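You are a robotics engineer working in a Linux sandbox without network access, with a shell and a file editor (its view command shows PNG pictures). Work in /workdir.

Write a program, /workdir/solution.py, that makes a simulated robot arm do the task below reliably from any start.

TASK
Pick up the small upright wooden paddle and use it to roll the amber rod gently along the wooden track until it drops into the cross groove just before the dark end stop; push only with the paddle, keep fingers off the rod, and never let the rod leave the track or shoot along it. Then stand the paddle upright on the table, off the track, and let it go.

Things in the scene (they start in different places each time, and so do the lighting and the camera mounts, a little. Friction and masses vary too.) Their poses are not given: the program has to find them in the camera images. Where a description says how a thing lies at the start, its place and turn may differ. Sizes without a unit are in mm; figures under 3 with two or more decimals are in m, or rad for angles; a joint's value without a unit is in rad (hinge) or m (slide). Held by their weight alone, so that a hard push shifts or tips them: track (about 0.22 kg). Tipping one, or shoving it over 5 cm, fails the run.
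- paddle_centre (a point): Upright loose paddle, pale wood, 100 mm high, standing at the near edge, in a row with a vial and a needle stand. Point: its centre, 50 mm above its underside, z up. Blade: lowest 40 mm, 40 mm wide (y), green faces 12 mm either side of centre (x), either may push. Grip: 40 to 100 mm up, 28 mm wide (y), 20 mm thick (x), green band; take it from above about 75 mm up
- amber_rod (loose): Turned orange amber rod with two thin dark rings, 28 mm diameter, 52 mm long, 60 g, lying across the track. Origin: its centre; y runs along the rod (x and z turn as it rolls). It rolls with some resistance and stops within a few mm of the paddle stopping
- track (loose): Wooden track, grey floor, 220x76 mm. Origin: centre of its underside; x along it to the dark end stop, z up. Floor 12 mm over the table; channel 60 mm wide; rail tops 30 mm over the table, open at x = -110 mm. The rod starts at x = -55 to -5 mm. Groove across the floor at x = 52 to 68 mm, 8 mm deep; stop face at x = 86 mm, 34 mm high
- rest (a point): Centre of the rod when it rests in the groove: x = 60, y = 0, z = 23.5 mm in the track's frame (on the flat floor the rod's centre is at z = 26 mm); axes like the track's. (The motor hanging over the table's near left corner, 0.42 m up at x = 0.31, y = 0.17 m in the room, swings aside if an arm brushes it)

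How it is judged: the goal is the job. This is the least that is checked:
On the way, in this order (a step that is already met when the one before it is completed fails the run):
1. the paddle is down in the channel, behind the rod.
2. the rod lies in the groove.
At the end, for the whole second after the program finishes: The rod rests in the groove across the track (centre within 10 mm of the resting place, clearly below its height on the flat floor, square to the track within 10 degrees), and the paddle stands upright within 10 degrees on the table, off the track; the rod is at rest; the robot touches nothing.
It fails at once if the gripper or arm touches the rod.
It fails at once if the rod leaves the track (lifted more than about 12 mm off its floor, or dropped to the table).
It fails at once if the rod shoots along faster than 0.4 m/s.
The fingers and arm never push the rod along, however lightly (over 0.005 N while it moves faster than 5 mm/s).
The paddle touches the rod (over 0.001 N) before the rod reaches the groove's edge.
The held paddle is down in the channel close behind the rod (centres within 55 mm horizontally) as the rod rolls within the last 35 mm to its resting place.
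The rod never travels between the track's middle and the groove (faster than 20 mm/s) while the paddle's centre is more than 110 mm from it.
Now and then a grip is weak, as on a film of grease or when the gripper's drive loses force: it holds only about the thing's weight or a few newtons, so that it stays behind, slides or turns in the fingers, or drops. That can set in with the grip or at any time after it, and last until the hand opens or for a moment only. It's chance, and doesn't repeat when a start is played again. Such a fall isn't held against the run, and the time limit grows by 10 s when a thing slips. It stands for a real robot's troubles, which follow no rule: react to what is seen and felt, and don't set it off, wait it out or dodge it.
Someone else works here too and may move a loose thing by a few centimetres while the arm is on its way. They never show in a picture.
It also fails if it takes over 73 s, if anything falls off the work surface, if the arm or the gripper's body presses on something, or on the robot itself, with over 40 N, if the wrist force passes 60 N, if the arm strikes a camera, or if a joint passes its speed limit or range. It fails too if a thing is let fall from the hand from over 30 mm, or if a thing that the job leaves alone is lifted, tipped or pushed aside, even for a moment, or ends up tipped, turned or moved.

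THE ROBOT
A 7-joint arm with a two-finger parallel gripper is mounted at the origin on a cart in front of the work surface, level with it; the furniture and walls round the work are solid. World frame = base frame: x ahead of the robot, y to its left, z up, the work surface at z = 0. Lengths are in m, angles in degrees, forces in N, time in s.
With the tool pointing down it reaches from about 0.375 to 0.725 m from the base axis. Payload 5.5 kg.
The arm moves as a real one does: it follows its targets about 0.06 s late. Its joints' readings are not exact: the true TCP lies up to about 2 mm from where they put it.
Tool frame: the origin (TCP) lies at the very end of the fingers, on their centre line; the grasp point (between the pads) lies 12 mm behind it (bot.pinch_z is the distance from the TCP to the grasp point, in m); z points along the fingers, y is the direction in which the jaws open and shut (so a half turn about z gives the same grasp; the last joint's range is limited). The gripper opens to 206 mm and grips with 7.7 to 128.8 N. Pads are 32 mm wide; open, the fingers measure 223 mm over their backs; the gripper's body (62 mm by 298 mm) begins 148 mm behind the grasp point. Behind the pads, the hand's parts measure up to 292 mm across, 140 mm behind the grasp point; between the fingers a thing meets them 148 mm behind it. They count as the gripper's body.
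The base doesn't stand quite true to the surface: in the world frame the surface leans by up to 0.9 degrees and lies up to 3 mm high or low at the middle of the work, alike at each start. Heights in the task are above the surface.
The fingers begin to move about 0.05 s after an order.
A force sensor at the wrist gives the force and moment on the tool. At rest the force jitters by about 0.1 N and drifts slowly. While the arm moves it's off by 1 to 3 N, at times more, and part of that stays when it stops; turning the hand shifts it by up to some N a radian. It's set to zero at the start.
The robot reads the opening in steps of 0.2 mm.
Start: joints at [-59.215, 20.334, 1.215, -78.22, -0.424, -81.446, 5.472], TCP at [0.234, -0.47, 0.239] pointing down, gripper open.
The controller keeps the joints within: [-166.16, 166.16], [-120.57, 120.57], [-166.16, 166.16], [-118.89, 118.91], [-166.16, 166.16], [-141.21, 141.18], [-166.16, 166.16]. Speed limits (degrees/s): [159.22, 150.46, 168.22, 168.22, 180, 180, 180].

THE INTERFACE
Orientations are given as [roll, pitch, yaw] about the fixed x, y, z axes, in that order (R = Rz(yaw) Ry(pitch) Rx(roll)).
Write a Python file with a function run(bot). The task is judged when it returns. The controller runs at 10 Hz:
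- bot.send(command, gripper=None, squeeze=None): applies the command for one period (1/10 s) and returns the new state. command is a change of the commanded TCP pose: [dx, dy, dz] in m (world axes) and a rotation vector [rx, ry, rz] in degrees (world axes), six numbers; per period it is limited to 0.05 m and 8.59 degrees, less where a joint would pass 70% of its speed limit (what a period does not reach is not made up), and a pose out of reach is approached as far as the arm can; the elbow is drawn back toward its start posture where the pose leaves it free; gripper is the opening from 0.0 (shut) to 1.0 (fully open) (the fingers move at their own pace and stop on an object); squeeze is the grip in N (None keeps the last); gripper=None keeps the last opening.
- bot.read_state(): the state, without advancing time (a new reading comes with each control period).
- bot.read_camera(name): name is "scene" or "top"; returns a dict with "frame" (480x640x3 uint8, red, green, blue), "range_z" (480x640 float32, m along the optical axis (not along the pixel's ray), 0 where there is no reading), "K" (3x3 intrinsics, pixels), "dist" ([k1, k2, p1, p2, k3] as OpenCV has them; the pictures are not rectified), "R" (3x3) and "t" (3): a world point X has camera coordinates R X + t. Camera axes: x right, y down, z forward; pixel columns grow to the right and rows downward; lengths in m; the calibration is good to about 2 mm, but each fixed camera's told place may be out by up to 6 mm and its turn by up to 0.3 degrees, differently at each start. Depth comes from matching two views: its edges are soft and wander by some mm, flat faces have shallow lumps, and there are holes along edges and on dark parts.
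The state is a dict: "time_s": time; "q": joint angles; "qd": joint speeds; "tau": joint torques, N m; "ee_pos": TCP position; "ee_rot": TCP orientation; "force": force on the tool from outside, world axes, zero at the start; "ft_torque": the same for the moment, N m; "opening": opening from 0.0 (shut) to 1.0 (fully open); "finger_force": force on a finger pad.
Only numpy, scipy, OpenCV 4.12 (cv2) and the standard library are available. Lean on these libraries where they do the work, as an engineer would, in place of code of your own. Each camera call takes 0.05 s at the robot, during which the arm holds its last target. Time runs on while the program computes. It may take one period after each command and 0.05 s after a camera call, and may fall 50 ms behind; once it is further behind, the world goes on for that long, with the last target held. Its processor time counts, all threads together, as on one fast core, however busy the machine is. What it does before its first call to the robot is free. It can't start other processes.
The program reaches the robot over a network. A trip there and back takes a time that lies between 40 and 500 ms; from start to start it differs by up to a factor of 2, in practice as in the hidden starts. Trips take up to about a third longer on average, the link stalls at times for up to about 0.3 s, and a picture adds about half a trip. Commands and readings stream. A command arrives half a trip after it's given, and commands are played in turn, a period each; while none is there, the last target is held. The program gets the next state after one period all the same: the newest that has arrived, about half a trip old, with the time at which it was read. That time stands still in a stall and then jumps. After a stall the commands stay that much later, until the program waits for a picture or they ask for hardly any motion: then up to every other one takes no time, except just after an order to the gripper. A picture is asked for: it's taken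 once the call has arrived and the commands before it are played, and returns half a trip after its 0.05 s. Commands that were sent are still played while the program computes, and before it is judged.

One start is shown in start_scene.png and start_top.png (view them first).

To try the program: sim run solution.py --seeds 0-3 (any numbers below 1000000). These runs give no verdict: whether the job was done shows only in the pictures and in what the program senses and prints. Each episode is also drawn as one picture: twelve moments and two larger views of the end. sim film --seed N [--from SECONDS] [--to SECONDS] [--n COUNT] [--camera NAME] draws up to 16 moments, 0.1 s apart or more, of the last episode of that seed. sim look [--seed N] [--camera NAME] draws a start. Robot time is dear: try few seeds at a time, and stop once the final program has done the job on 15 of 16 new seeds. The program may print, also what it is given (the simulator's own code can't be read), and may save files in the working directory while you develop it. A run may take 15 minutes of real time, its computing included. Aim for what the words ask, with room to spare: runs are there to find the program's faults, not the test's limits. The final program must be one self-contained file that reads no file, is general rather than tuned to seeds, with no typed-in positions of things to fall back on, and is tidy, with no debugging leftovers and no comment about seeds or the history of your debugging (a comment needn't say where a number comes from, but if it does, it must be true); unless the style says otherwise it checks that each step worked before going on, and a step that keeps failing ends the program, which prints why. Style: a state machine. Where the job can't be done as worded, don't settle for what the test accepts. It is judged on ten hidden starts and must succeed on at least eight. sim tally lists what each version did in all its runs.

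View /workdir/start_scene.png

View /workdir/start_top.png

```bash
cd /workdir; ls -la; sim --help; sim run --help; sim film --help; sim look --help; python3 -c "import cv2,scipy,numpy;print(cv2.__version__,scipy.__version__,numpy.__version__)"; nproc
```

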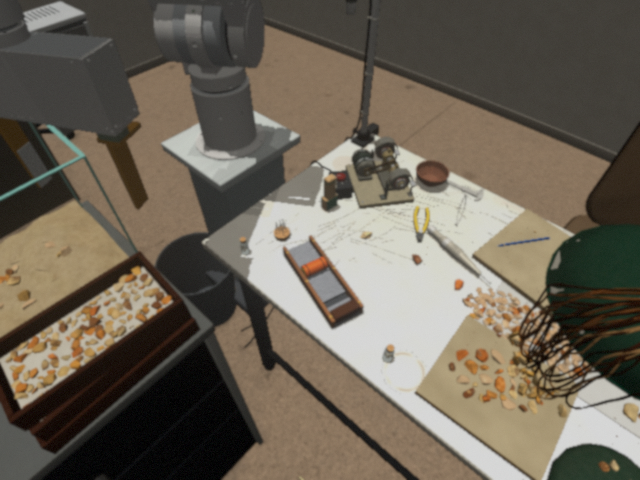

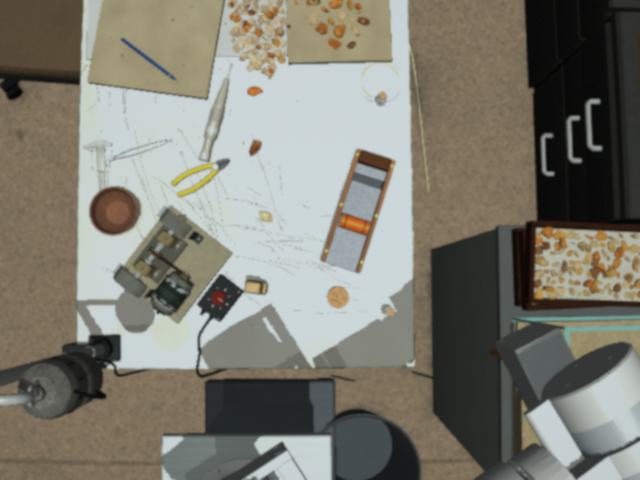

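```text
total 788
drwxr-xr-x  3 agent agent   4096 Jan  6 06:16 .
drwxr-xr-x 23 root  root    4096 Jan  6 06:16 ..
drwxr-xr-x  2 agent agent   4096 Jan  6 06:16 pics
-rw-r--r--  1 agent agent 452606 Jan  1  1970 start_scene.png
-rw-r--r--  1 agent agent 337720 Jan  1  1970 start_top.png
usage: sim [-h] {run,look,film,tally} ...

positional arguments:
  {run,look,film,tally}

options:
  -h, --help            show this help message and exit
usage: sim run [-h] [--seeds SEEDS] [--film] program

positional arguments:
  program

options:
  -h, --help     show this help message and exit
  --seeds SEEDS
  --film
usage: sim film [-h] [--seed SEED] [--from START] [--to STOP] [--n N]
                [--camera CAMERA]

options:
  -h, --help       show this help message and exit
  --seed SEED
  --from START
  --to STOP
  --n N
  --camera CAMERA
usage: sim look [-h] [--seed SEED] [--camera CAMERA]

options:
  -h, --help       show this help message and exit
  --seed SEED
  --camera CAMERA
4.12.0 1.16.1 2.3.5
4
```

```bash
cd /workdir; mkdir -p data; cat > cap.py <<'E'
import numpy as np, pickle, os, time
def run(bot):
    s=bot.read_state(); print(s, bot.pinch_z, [a for a in dir(bot) if not a.startswith('_')])
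    d={'s':s}
    for n in ('top','scene'):
        d[n]=[bot.read_camera(n) for _ in range(2)]
        print(bot.read_state()['time_s'])
    k=len(os.listdir('data'))
    pickle.dump(d,open('data/c_%d.pkl'%time.time_ns(),'wb'))
    for n in ('top','scene'):
        c=d[n][0]; print(n,c.keys(),c['K'],c['dist'],c['R'],-c['R'].T@c['t'])
E
sim run cap.py --seeds 0-7; ls data pics
```

```text
seed 0: ran (1.96 s)
  peaks (forces smoothed over 0.04 s; joint_speed as a share of its limit): {'wrist_N': 0.04, 'joint_speed': 0.0}
  printed:
    {'time_s': 0.0, 'q': array([-59.21488399,  20.34984607,   1.21870194, -78.26207937,
            -0.41995502, -81.4465359 ,   5.47210637]), 'qd': array([-0.17019843, -0.07271763, -0.14058921, -0.01330213,  0.07125558,
            0.28030794,  0.02304298]), 'tau': array([-1.00594853e+00, -7.31364864e+01, -3.97247710e+00,  2.88693907e+01,
           -2.65616590e+00,  3.91227724e-02,  2.12129494e-02]), 'ee_pos': array([ 0.23428377, -0.46939935,  0.23810167]), 'ee_rot': array([-1.79996636e+02,  5.45677910e-02, -6.34814717e+01]), 'force': array([0., 0., 0.]), 'ft_torque': array([-0.00146044, -0.00094466, -0.00219673]), 'finger_force': 0.0, 'opening': 1.0002431906614786} 0.0115 ['Unreachable', 'pinch_z', 'read_camera', 'read_state', 'send']
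    0.2667
    0.6167
    top dict_keys(['frame', 'range_z', 'K', 'dist', 'R', 't']) [[742.6677774    0.         329.08865423]
     [  0.         742.6677774  238.65444264]
     [  0.           0.           1.        ]] [-0.12328431  0.          0.          0.          0.        ] [[ 0.0027123  -0.99996117 -0.00838482]
     [-0.99764581 -0.00213127 -0.0685441 ]
     [ 0.06852357  0.00855099 -0.99761285]] [ 0.43966309 -0.13924554  1.37056224]
    scene dict_keys(['frame', 'range_z', 'K', 'dist', 'R', 't']) [[388.93464505   0.         321.05661613]
     [  0.         388.93464505 237.44095502]
     [  0.           0.           1.        ]] [-0.05968573  0.          0.          0.          0.        ] [[ 0.76209834  0.64743509 -0.00582424]
     [ 0.46334444 -0.55164356 -0.69354258]
     [-0.45223671  0.52584902 -0.72039209]] [ 0.88471342 -0.60328272  0.67304098]
seed 1: ran (1.97 s)
  peaks (forces smoothed over 0.04 s; joint_speed as a share of its limit): {'wrist_N': 0.04, 'joint_speed': 0.0}
  printed:
    {'time_s': 0.0, 'q': array([-59.2146483 ,  20.35006206,   1.21837325, -78.26231397,
            -0.41988844, -81.44591249,   5.47164051]), 'qd': array([-0.14510775, -0.0089963 ,  0.18676738,  0.13513307,  0.09279358,
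            0.15006775,  0.07220018]), 'tau': array([-1.00288304e+00, -7.31136762e+01, -3.96151142e+00,  2.88965437e+01,
           -2.63584690e+00,  4.78834726e-02,  2.08558036e-02]), 'ee_pos': array([ 0.23428458, -0.46940119,  0.23809842]), 'ee_rot': array([-1.79996663e+02,  5.43939192e-02, -6.34810867e+01]), 'force': array([0., 0., 0.]), 'ft_torque': array([ 0.00216775, -0.00495972,  0.00146738]), 'finger_force': 0.0, 'opening': 1.0002431906614786} 0.0115 ['Unreachable', 'pinch_z', 'read_camera', 'read_state', 'send']
    0.275
    0.6167
    top dict_keys(['frame', 'range_z', 'K', 'dist', 'R', 't']) [[742.6677774    0.         329.08865423]
     [  0.         742.6677774  238.65444264]
     [  0.           0.           1.        ]] [-0.12328431  0.          0.          0.          0.        ] [[-0.01931474 -0.9998045  -0.00423031]
     [-0.99884655  0.01948192 -0.04388642]
     [ 0.04396025  0.00337778 -0.99902757]] [ 0.43947247 -0.14989115  1.36597121]
    scene dict_keys(['frame', 'range_z', 'K', 'dist', 'R', 't']) [[388.93464505   0.         321.05661613]
     [  0.         388.93464505 237.44095502]
     [  0.           0.           1.        ]] [-0.05968573  0.          0.          0.          0.        ] [[ 0.77482987  0.63202019  0.01375354]
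     [ 0.47169022 -0.56351359 -0.67820408]
     [-0.42088836  0.53198019 -0.7347449 ]] [ 0.90086393 -0.58492584  0.67601032]
seed 2: ran (2.09 s)
  peaks (forces smoothed over 0.04 s; joint_speed as a share of its limit): {'wrist_N': 0.04, 'joint_speed': 0.0}
  printed:
    {'time_s': 0.0, 'q': array([-59.21433106,  20.35007013,   1.21852484, -78.26210135,
            -0.42014486, -81.4457234 ,   5.47179758]), 'qd': array([ 0.10834239,  0.05946272,  0.10433753, -0.13839057,  0.07161237,
            0.06251885,  0.01916158]), 'tau': array([-1.00636004e+00, -7.31346134e+01, -3.99560301e+00,  2.88691419e+01,
           -2.64991681e+00,  4.06708656e-02, -3.45984673e-03]), 'ee_pos': array([ 0.23428864, -0.46940357,  0.23809984]), 'ee_rot': array([-1.79996825e+02,  5.39818154e-02, -6.34807478e+01]), 'force': array([0., 0., 0.]), 'ft_torque': array([ 0.00054594,  0.00284821, -0.00155124]), 'finger_force': 0.0, 'opening': 1.0002431906614786} 0.0115 ['Unreachable', 'pinch_z', 'read_camera', 'read_state', 'send']
    0.4083
    0.75
    top dict_keys(['frame', 'range_z', 'K', 'dist', 'R', 't']) [[742.6677774    0.         329.08865423]
     [  0.         742.6677774  238.65444264]
     [  0.           0.           1.        ]] [-0.12328431  0.          0.          0.          0.        ] [[-0.02934973 -0.99946031 -0.01475429]
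     [-0.99738154  0.03025834 -0.06568483]
     [ 0.06609582  0.01278783 -0.99773133]] [ 0.42553414 -0.15770105  1.39466311]
    scene dict_keys(['frame', 'range_z', 'K', 'dist', 'R', 't']) [[388.93464505   0.         321.05661613]
     [  0.         388.93464505 237.44095502]
     [  0.           0.           1.        ]] [-0.05968573  0.          0.          0.          0.        ] [[ 0.75481029  0.65561821  0.02064444]
     [ 0.49393462 -0.54739211 -0.67556678]
     [-0.43161328  0.52012176 -0.73700972]] [ 0.87998583 -0.60366769  0.68159544]
seed 3: ran (1.97 s)
  peaks (forces smoothed over 0.04 s; joint_speed as a share of its limit): {'wrist_N': 0.04, 'joint_speed': 0.0}
  printed:
    {'time_s': 0.0, 'q': array([-59.21455965,  20.35002772,   1.21828943, -78.26212813,
            -0.41957122, -81.44603668,   5.4718719 ]), 'qd': array([ 0.01877912,  0.0933264 , -0.03234879, -0.09844095, -0.01151556,
           -0.084572  , -0.003214  ]), 'tau': array([-9.83201777e-01, -7.31248727e+01, -3.98369407e+00,  2.88483105e+01,
           -2.65050984e+00,  5.39104558e-02,  2.56163819e-02]), 'ee_pos': array([ 0.23428709, -0.46940028,  0.23809963]), 'ee_rot': array([-1.79996372e+02,  5.43260471e-02, -6.34813566e+01]), 'force': array([0., 0., 0.]), 'ft_torque': array([-0.00144273, -0.00200566, -0.003067  ]), 'finger_force': 0.0, 'opening': 1.0002431906614786} 0.0115 ['Unreachable', 'pinch_z', 'read_camera', 'read_state', 'send']
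    0.3083
    0.6333
    top dict_keys(['frame', 'range_z', 'K', 'dist', 'R', 't']) [[742.6677774    0.         329.08865423]
     [  0.         742.6677774  238.65444264]
     [  0.           0.           1.        ]] [-0.12328431  0.          0.          0.          0.        ] [[-0.01245859 -0.99983684 -0.01307962]
     [-0.99857897  0.01311862 -0.05165207]
     [ 0.05181523  0.01241752 -0.99857948]] [ 0.44082119 -0.15807731  1.38968758]
    scene dict_keys(['frame', 'range_z', 'K', 'dist', 'R', 't']) [[388.93464505   0.         321.05661613]
     [  0.         388.93464505 237.44095502]
     [  0.           0.           1.        ]] [-0.05968573  0.          0.          0.          0.        ] [[ 0.75378183  0.65653105  0.02792727]
     [ 0.49002633 -0.53328105 -0.68955458]
     [-0.43782091  0.53345881 -0.72369507]] [ 0.88950699 -0.59203475  0.68604466]
seed 4: ran (2.1 s)
  peaks (forces smoothed over 0.04 s; joint_speed as a share of its limit): {'wrist_N': 0.04, 'joint_speed': 0.0}
  printed:
    {'time_s': 0.0, 'q': array([-59.21459276,  20.35007199,   1.21845828, -78.26193915,
            -0.41983927, -81.44605274,   5.47136044]), 'qd': array([-0.04822579, -0.07785131, -0.07725974,  0.02716421,  0.05429125,
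           -0.01454312, -0.00365887]), 'tau': array([-9.98174214e-01, -7.31530738e+01, -3.99202965e+00,  2.88733250e+01,
           -2.66088646e+00,  7.06999791e-02, -8.98560549e-03]), 'ee_pos': array([ 0.23428732, -0.46940244,  0.23810057]), 'ee_rot': array([-1.79996563e+02,  5.41771021e-02, -6.34806814e+01]), 'force': array([0., 0., 0.]), 'ft_torque': array([ 0.0056967 , -0.00409161,  0.00611761]), 'finger_force': 0.0, 'opening': 1.0002431906614786} 0.0115 ['Unreachable', 'pinch_z', 'read_camera', 'read_state', 'send']
    0.3333
    0.75
    top dict_keys(['frame', 'range_z', 'K', 'dist', 'R', 't']) [[742.6677774    0.         329.08865423]
     [  0.         742.6677774  238.65444264]
     [  0.           0.           1.        ]] [-0.12328431  0.          0.          0.          0.        ] [[-0.03294124 -0.99945041 -0.00370959]
     [-0.9969583   0.03312095 -0.07054898]
     [ 0.07063307  0.00137434 -0.99750142]] [ 0.44168741 -0.15165069  1.36256743]
    scene dict_keys(['frame', 'range_z', 'K', 'dist', 'R', 't']) [[388.93464505   0.         321.05661613]
     [  0.         388.93464505 237.44095502]
     [  0.           0.           1.        ]] [-0.05968573  0.          0.          0.          0.        ] [[ 0.74816968  0.66336121  0.01392986]
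     [ 0.50570097 -0.55651035 -0.65921375]
     [-0.42954472  0.50024808 -0.75182657]] [ 0.8959108  -0.58133956  0.69766627]
seed 5: ran (2.23 s)
  peaks (forces smoothed over 0.04 s; joint_speed as a share of its limit): {'wrist_N': 0.04, 'joint_speed': 0.0}
  printed:
    {'time_s': 0.0, 'q': array([-59.2145419 ,  20.34982207,   1.218397  , -78.26248755,
            -0.4197945 , -81.44634889,   5.47128906]), 'qd': array([-0.08277511, -0.1537521 ,  0.05368836, -0.01597688,  0.06411547,
           -0.19657681, -0.10313967]), 'tau': array([-9.88660153e-01, -7.31586140e+01, -3.97112377e+00,  2.88378111e+01,
           -2.66500261e+00,  3.50059990e-02,  3.05214314e-02]), 'ee_pos': array([ 0.23428378, -0.46939623,  0.2380994 ]), 'ee_rot': array([-1.79996602e+02,  5.47712661e-02, -6.34806192e+01]), 'force': array([0., 0., 0.]), 'ft_torque': array([-0.00048144,  0.00128865,  0.00206573]), 'finger_force': 0.0, 'opening': 1.0002431906614786} 0.0115 ['Unreachable', 'pinch_z', 'read_camera', 'read_state', 'send']
    0.4917
    0.875
    top dict_keys(['frame', 'range_z', 'K', 'dist', 'R', 't']) [[742.6677774    0.         329.08865423]
     [  0.         742.6677774  238.65444264]
     [  0.           0.           1.        ]] [-0.12328431  0.          0.          0.          0.        ] [[-0.01985394 -0.99977415 -0.00758085]
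     [-0.99685436  0.02037672 -0.076591  ]
     [ 0.07672818  0.00603637 -0.99703378]] [ 0.41588799 -0.15176274  1.39238831]
    scene dict_keys(['frame', 'range_z', 'K', 'dist', 'R', 't']) [[388.93464505   0.         321.05661613]
     [  0.         388.93464505 237.44095502]
     [  0.           0.           1.        ]] [-0.05968573  0.          0.          0.          0.        ] [[ 7.81238567e-01  6.24232449e-01  3.87813390e-04]
     [ 4.54191300e-01 -5.68002487e-01 -6.86355183e-01]
     [-4.28224898e-01  5.36383282e-01 -7.27266397e-01]] [ 0.89160573 -0.57563712  0.6746325 ]
seed 6: ran (2.28 s)
  peaks (forces smoothed over 0.04 s; joint_speed as a share of its limit): {'wrist_N': 0.04, 'joint_speed': 0.0}
  printed:
    {'time_s': 0.0, 'q': array([-59.21490516,  20.34978336,   1.21838849, -78.26222924,
            -0.42022319, -81.44576408,   5.47169685]), 'qd': array([ 0.01269454, -0.09128346, -0.0532421 ,  0.03985568,  0.0234069 ,
           -0.02502601,  0.01259017]), 'tau': array([-9.78830090e-01, -7.31148583e+01, -3.97150363e+00,  2.88734826e+01,
           -2.67508184e+00,  5.23630505e-02,  4.93019358e-03]), 'ee_pos': array([ 0.23428163, -0.46940577,  0.23810186]), 'ee_rot': array([-1.79996944e+02,  5.38527422e-02, -6.34813364e+01]), 'force': array([0., 0., 0.]), 'ft_torque': array([0.00250623, 0.00091204, 0.00116241]), 'finger_force': 0.0, 'opening': 1.0002431906614786} 0.0115 ['Unreachable', 'pinch_z', 'read_camera', 'read_state', 'send']
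    0.425
    0.9167
    top dict_keys(['frame', 'range_z', 'K', 'dist', 'R', 't']) [[742.6677774    0.         329.08865423]
     [  0.         742.6677774  238.65444264]
     [  0.           0.           1.        ]] [-0.12328431  0.          0.          0.          0.        ] [[ 0.02394866 -0.99962928 -0.01295214]
     [-0.99769038 -0.02307443 -0.06388637]
     [ 0.06356382  0.01445222 -0.99787313]] [ 0.42366195 -0.17049465  1.39315759]
    scene dict_keys(['frame', 'range_z', 'K', 'dist', 'R', 't']) [[388.93464505   0.         321.05661613]
     [  0.         388.93464505 237.44095502]
     [  0.           0.           1.        ]] [-0.05968573  0.          0.          0.          0.        ] [[ 7.61207512e-01  6.48508020e-01 -6.87075186e-04]
     [ 4.77798702e-01 -5.61547592e-01 -6.75553626e-01]
     [-4.38487770e-01  5.13908211e-01 -7.37310536e-01]] [ 0.90225303 -0.57566337  0.69879414]
seed 7: ran (2.05 s)
  peaks (forces smoothed over 0.04 s; joint_speed as a share of its limit): {'wrist_N': 0.04, 'joint_speed': 0.0}
  printed:
    {'time_s': 0.0, 'q': array([-59.2148188 ,  20.35008003,   1.21833827, -78.26257807,
            -0.41983737, -81.44627257,   5.47168446]), 'qd': array([ 0.00915039,  0.01340434,  0.14231799, -0.11163675,  0.05171228,
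            0.08695378, -0.06791223]), 'tau': array([-9.59144344e-01, -7.31504301e+01, -4.00944045e+00,  2.88945910e+01,
           -2.66256359e+00,  1.45995240e-02,  2.28894480e-02]), 'ee_pos': array([ 0.23428037, -0.46939717,  0.23809657]), 'ee_rot': array([-1.79996685e+02,  5.50370917e-02, -6.34813396e+01]), 'force': array([0., 0., 0.]), 'ft_torque': array([-0.00305929,  0.00204876,  0.00555022]), 'finger_force': 0.0, 'opening': 1.0002431906614786} 0.0115 ['Unreachable', 'pinch_z', 'read_camera', 'read_state', 'send']
    0.3333
    0.7
    top dict_keys(['frame', 'range_z', 'K', 'dist', 'R', 't']) [[742.6677774    0.         329.08865423]
     [  0.         742.6677774  238.65444264]
     [  0.           0.           1.        ]] [-0.12328431  0.          0.          0.          0.        ] [[-0.01596566 -0.99973396  0.01664662]
     [-0.9986128   0.01510787 -0.05044031]
     [ 0.0501754  -0.01742884 -0.99858834]] [ 0.44081604 -0.14093352  1.36279076]
    scene dict_keys(['frame', 'range_z', 'K', 'dist', 'R', 't']) [[388.93464505   0.         321.05661613]
     [  0.         388.93464505 237.44095502]
     [  0.           0.           1.        ]] [-0.05968573  0.          0.          0.          0.        ] [[ 0.78605367  0.61815206  0.00276767]
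     [ 0.45122325 -0.57071214 -0.68606503]
     [-0.42251297  0.54053277 -0.72753495]] [ 0.87080542 -0.59658395  0.66995925]
8 run
data:
c_1799216213900424878.pkl
c_1799216214063600640.pkl
c_1799216214210996138.pkl
c_1799216214571746513.pkl
c_1799216229698932540.pkl
c_1799216230132059760.pkl
c_1799216230265527656.pkl
c_1799216230572882600.pkl

pics:
```

```bash
cd /workdir; cat > v.py <<'E'
import pickle,glob,numpy as np,cv2
D=[pickle.load(open(f,'rb')) for f in sorted(glob.glob('data/c_*.pkl'))]
def tile(L,n): 
    L=list(L)
    while len(L)%n: L.append(np.zeros_like(L[0]))
    return np.vstack([np.hstack(L[i:i+n]) for i in range(0,len(L),n)])
def save(n,im): cv2.imwrite(n,im[...,::-1])
if __name__=='__main__':
    save('a.png',tile([cv2.resize(d['top'][0]['frame'][110:380,200:440],None,fx=2,fy=2,interpolation=cv2.INTER_CUBIC) for d in D],4))
    save('b.png',tile([cv2.resize(d['scene'][0]['frame'][150:350,200:400],None,fx=2.4,fy=2.4,interpolation=cv2.INTER_CUBIC) for d in D],4))
E
python3 v.py
```

View /workdir/a.png

View /workdir/b.png

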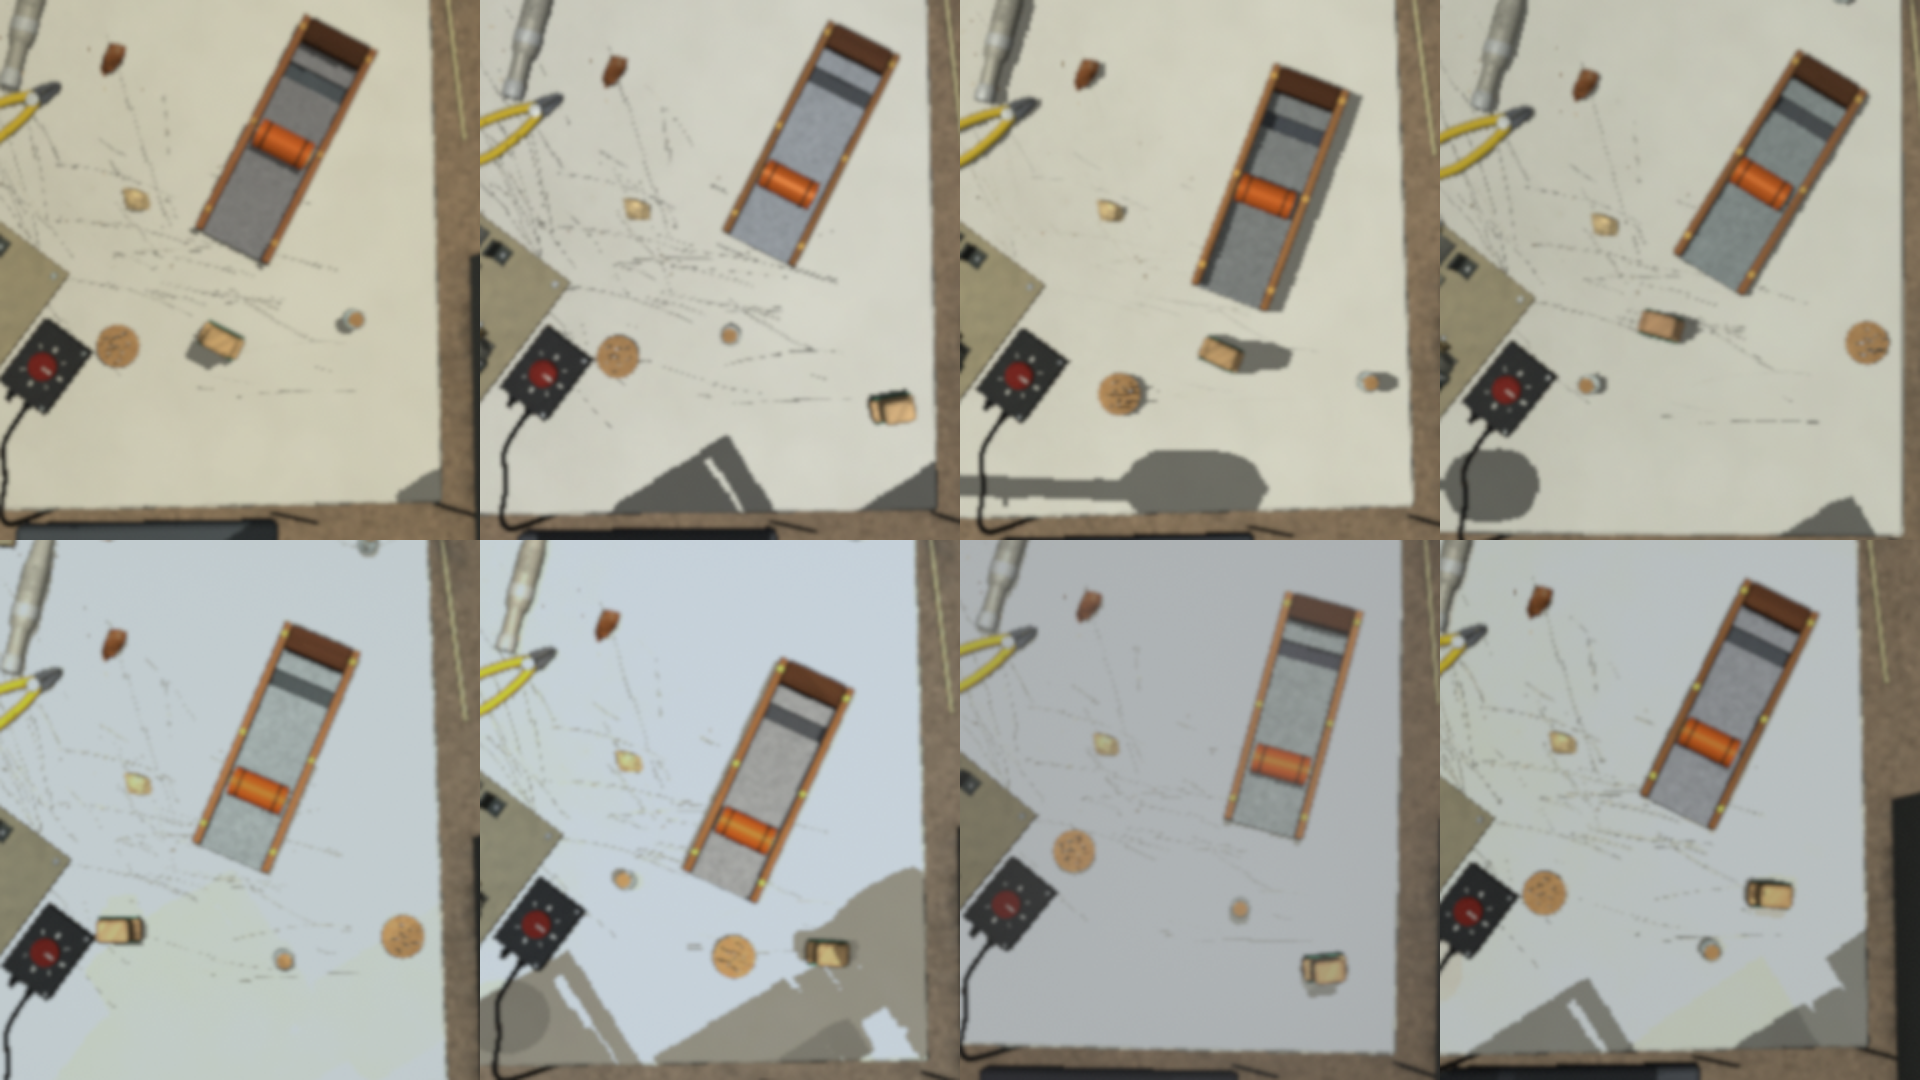

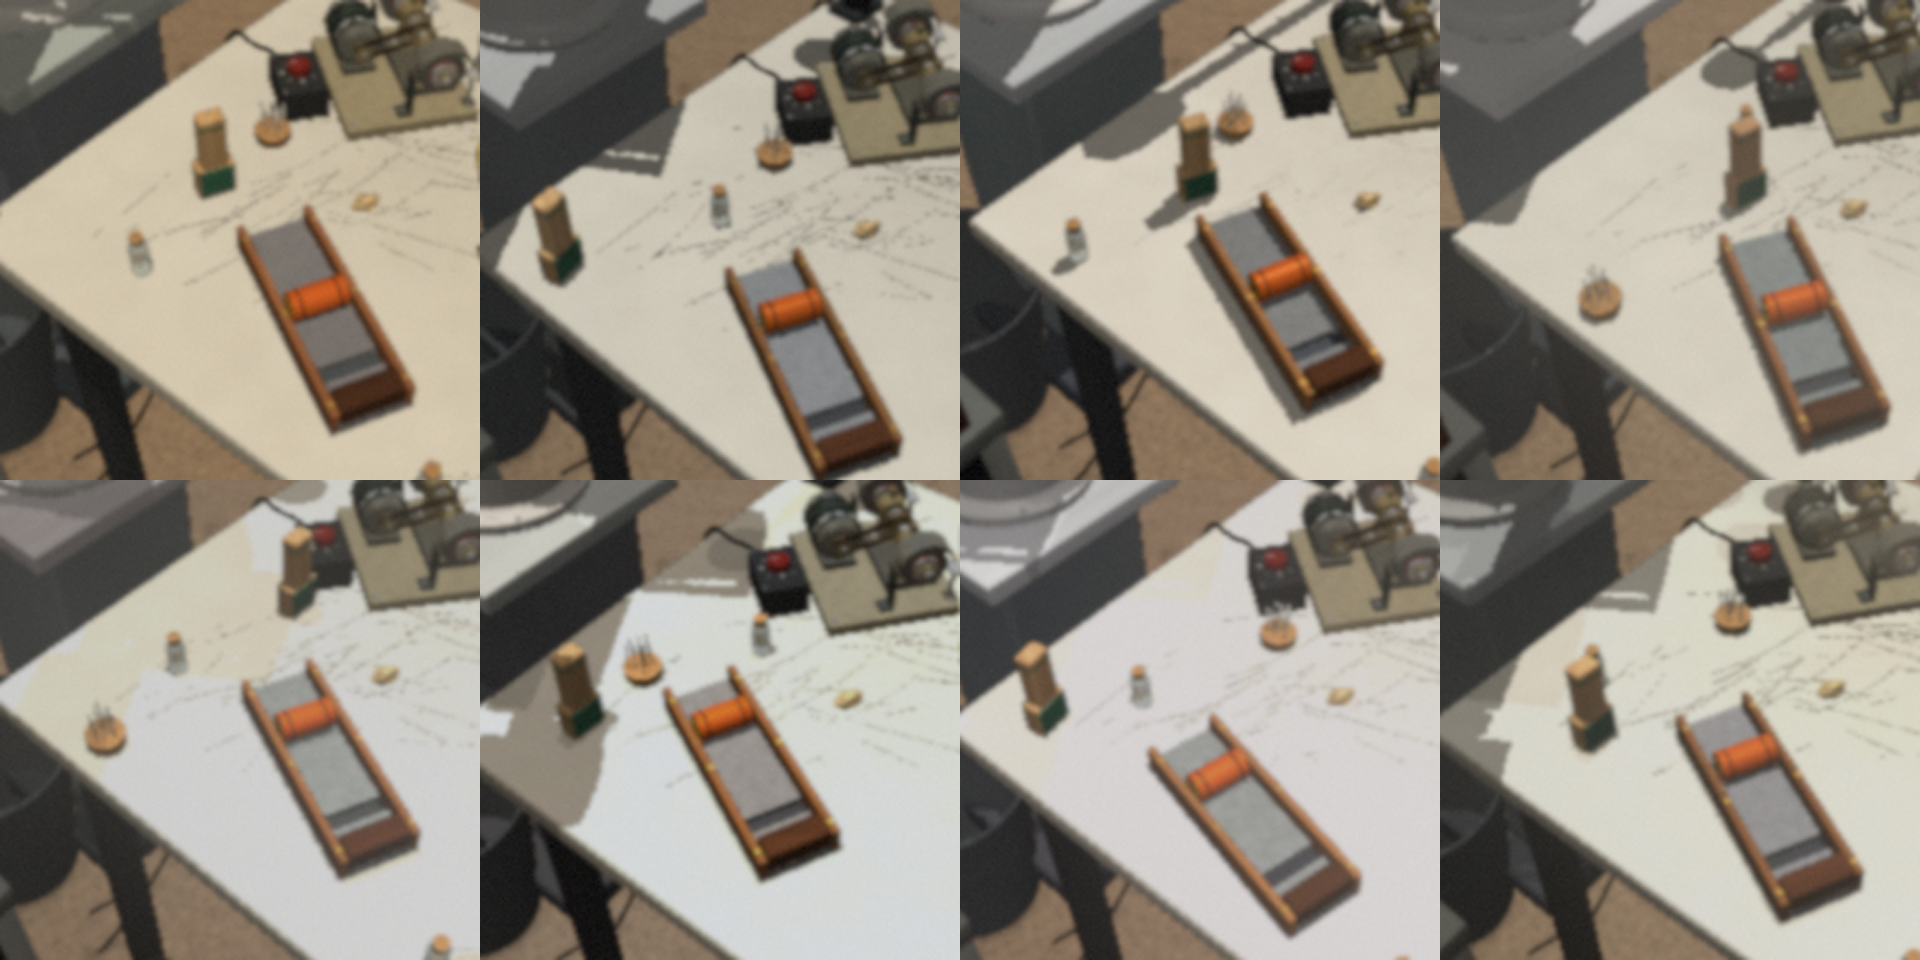

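```bash
cd /workdir; cat >> v.py <<'E'
def cloud(c):
    v,u=np.mgrid[:480,:640]
    n=cv2.undistortPoints(np.stack([u,v],-1).reshape(-1,1,2).astype(np.float32),c['K'],c['dist']).reshape(480,640,2)
    z=c['range_z']; P=np.dstack([n*z[...,None],z])
    W=(P-c['t'])@c['R']; W[z==0]=np.nan
    return W
def hm(W):
    im=cv2.applyColorMap(np.clip((np.nan_to_num(W[...,2])+.01)/.12*255,0,255).astype(np.uint8),cv2.COLORMAP_TURBO)[...,::-1].copy()
    im[np.isnan(W[...,2])]=0; return im
E
cat > t.py <<'E'
from v import *
save('a.png',tile([cv2.resize(hm(cloud(d['top'][0]))[110:380,200:440],None,fx=2,fy=2,interpolation=0) for d in D[:4]]+[cv2.resize(hm(cloud(d['scene'][0]))[150:375,200:400],(480,540),interpolation=0) for d in D[:4]],4))
L=[]
for d in D:
  for n in ('top','scene'):
    W=cloud(d[n][0]).reshape(-1,3)
    m=(W[:,0]>.3)&(W[:,0]<.75)&(W[:,1]>-.28)&(W[:,1]<0.0)&(abs(W[:,2])<.02)
    P=W[m]
    for it in range(5):
        A=np.c_[P[:,0]-.5,P[:,1]+.15,np.ones(len(P))];co=np.linalg.lstsq(A,P[:,2],rcond=None)[0];r=P[:,2]-A@co;P=P[abs(r)<2*r.std()]
    m=(W[:,0]>.3)&(W[:,0]<.5)&(W[:,1]>-.3)&(W[:,1]<0.0)&(W[:,2]>.085)&(W[:,2]<.13)
    print(n,np.round(co*1000,1),round(r.std()*1000,2),m.sum(),np.round(np.median(W[m],0)*1000,1))
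    p=np.median(W[m],0)-[0,0,.05]; c=d[n][0]
    uv=cv2.projectPoints(p[None],cv2.Rodrigues(c['R'])[0],c['t'],c['K'],c['dist'])[0].ravel()
    if n=='top': pp=p
    uv=cv2.projectPoints(pp[None],cv2.Rodrigues(c['R'])[0],c['t'],c['K'],c['dist'])[0].ravel()
    L.append(cv2.resize(cv2.getRectSubPix(c['frame'],(50,50),tuple(np.round(uv)+.5)),None,fx=9,fy=9,interpolation=cv2.INTER_CUBIC))
save('b.png',tile(L,4))
E
python3 t.py
```

View /workdir/a.png

View /workdir/b.png

```text
top [ 8.2 15.5  0.2] 2.86 77 [ 423.4 -111.8   94.4]
scene [ 7.2 12.  -7.5] 1.51 56 [ 434.8 -121.9   89.8]
top [7.3 2.7 3.1] 2.87 114 [ 373.3 -279.2   93.8]
scene [ 9.8  6.6 -7.5] 1.44 53 [ 377.5 -278.    87.8]
top [9.6 5.8 3.4] 2.96 121 [ 425.1 -141.9   96.1]
scene [ 9.  13.1 -2.5] 1.4 71 [ 427.3 -143.5   92.8]
top [ 9.   9.4 -1.8] 2.99 76 [ 471.3 -100.    93.3]
scene [ 3.5 12.9  1.3] 1.42 120 [467.7 -94.8  96.9]
top [ 4.1  4.8 -9.6] 2.96 51 [423.8 -20.8  89.3]
scene [5.2 9.9 0.7] 1.4 95 [428.2 -29.3  95. ]
top [ 4.9 17.5 -5.9] 3.13 61 [ 379.2 -219.5   91.3]
scene [ 6.9  8.5 -1.5] 1.39 99 [ 383.8 -230.3   93.9]
top [13.4  6.8  1.7] 2.99 100 [ 358.2 -250.6   95.4]
scene [9.3 7.7 1.3] 1.48 88 [ 367.3 -253.9   94.5]
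top [10.7  4.8 -5. ] 3.12 101 [ 420.6 -228.2   91.6]
scene [ 5.8 10.6 -3.9] 1.48 87 [ 421.1 -228.7   91.3]
```

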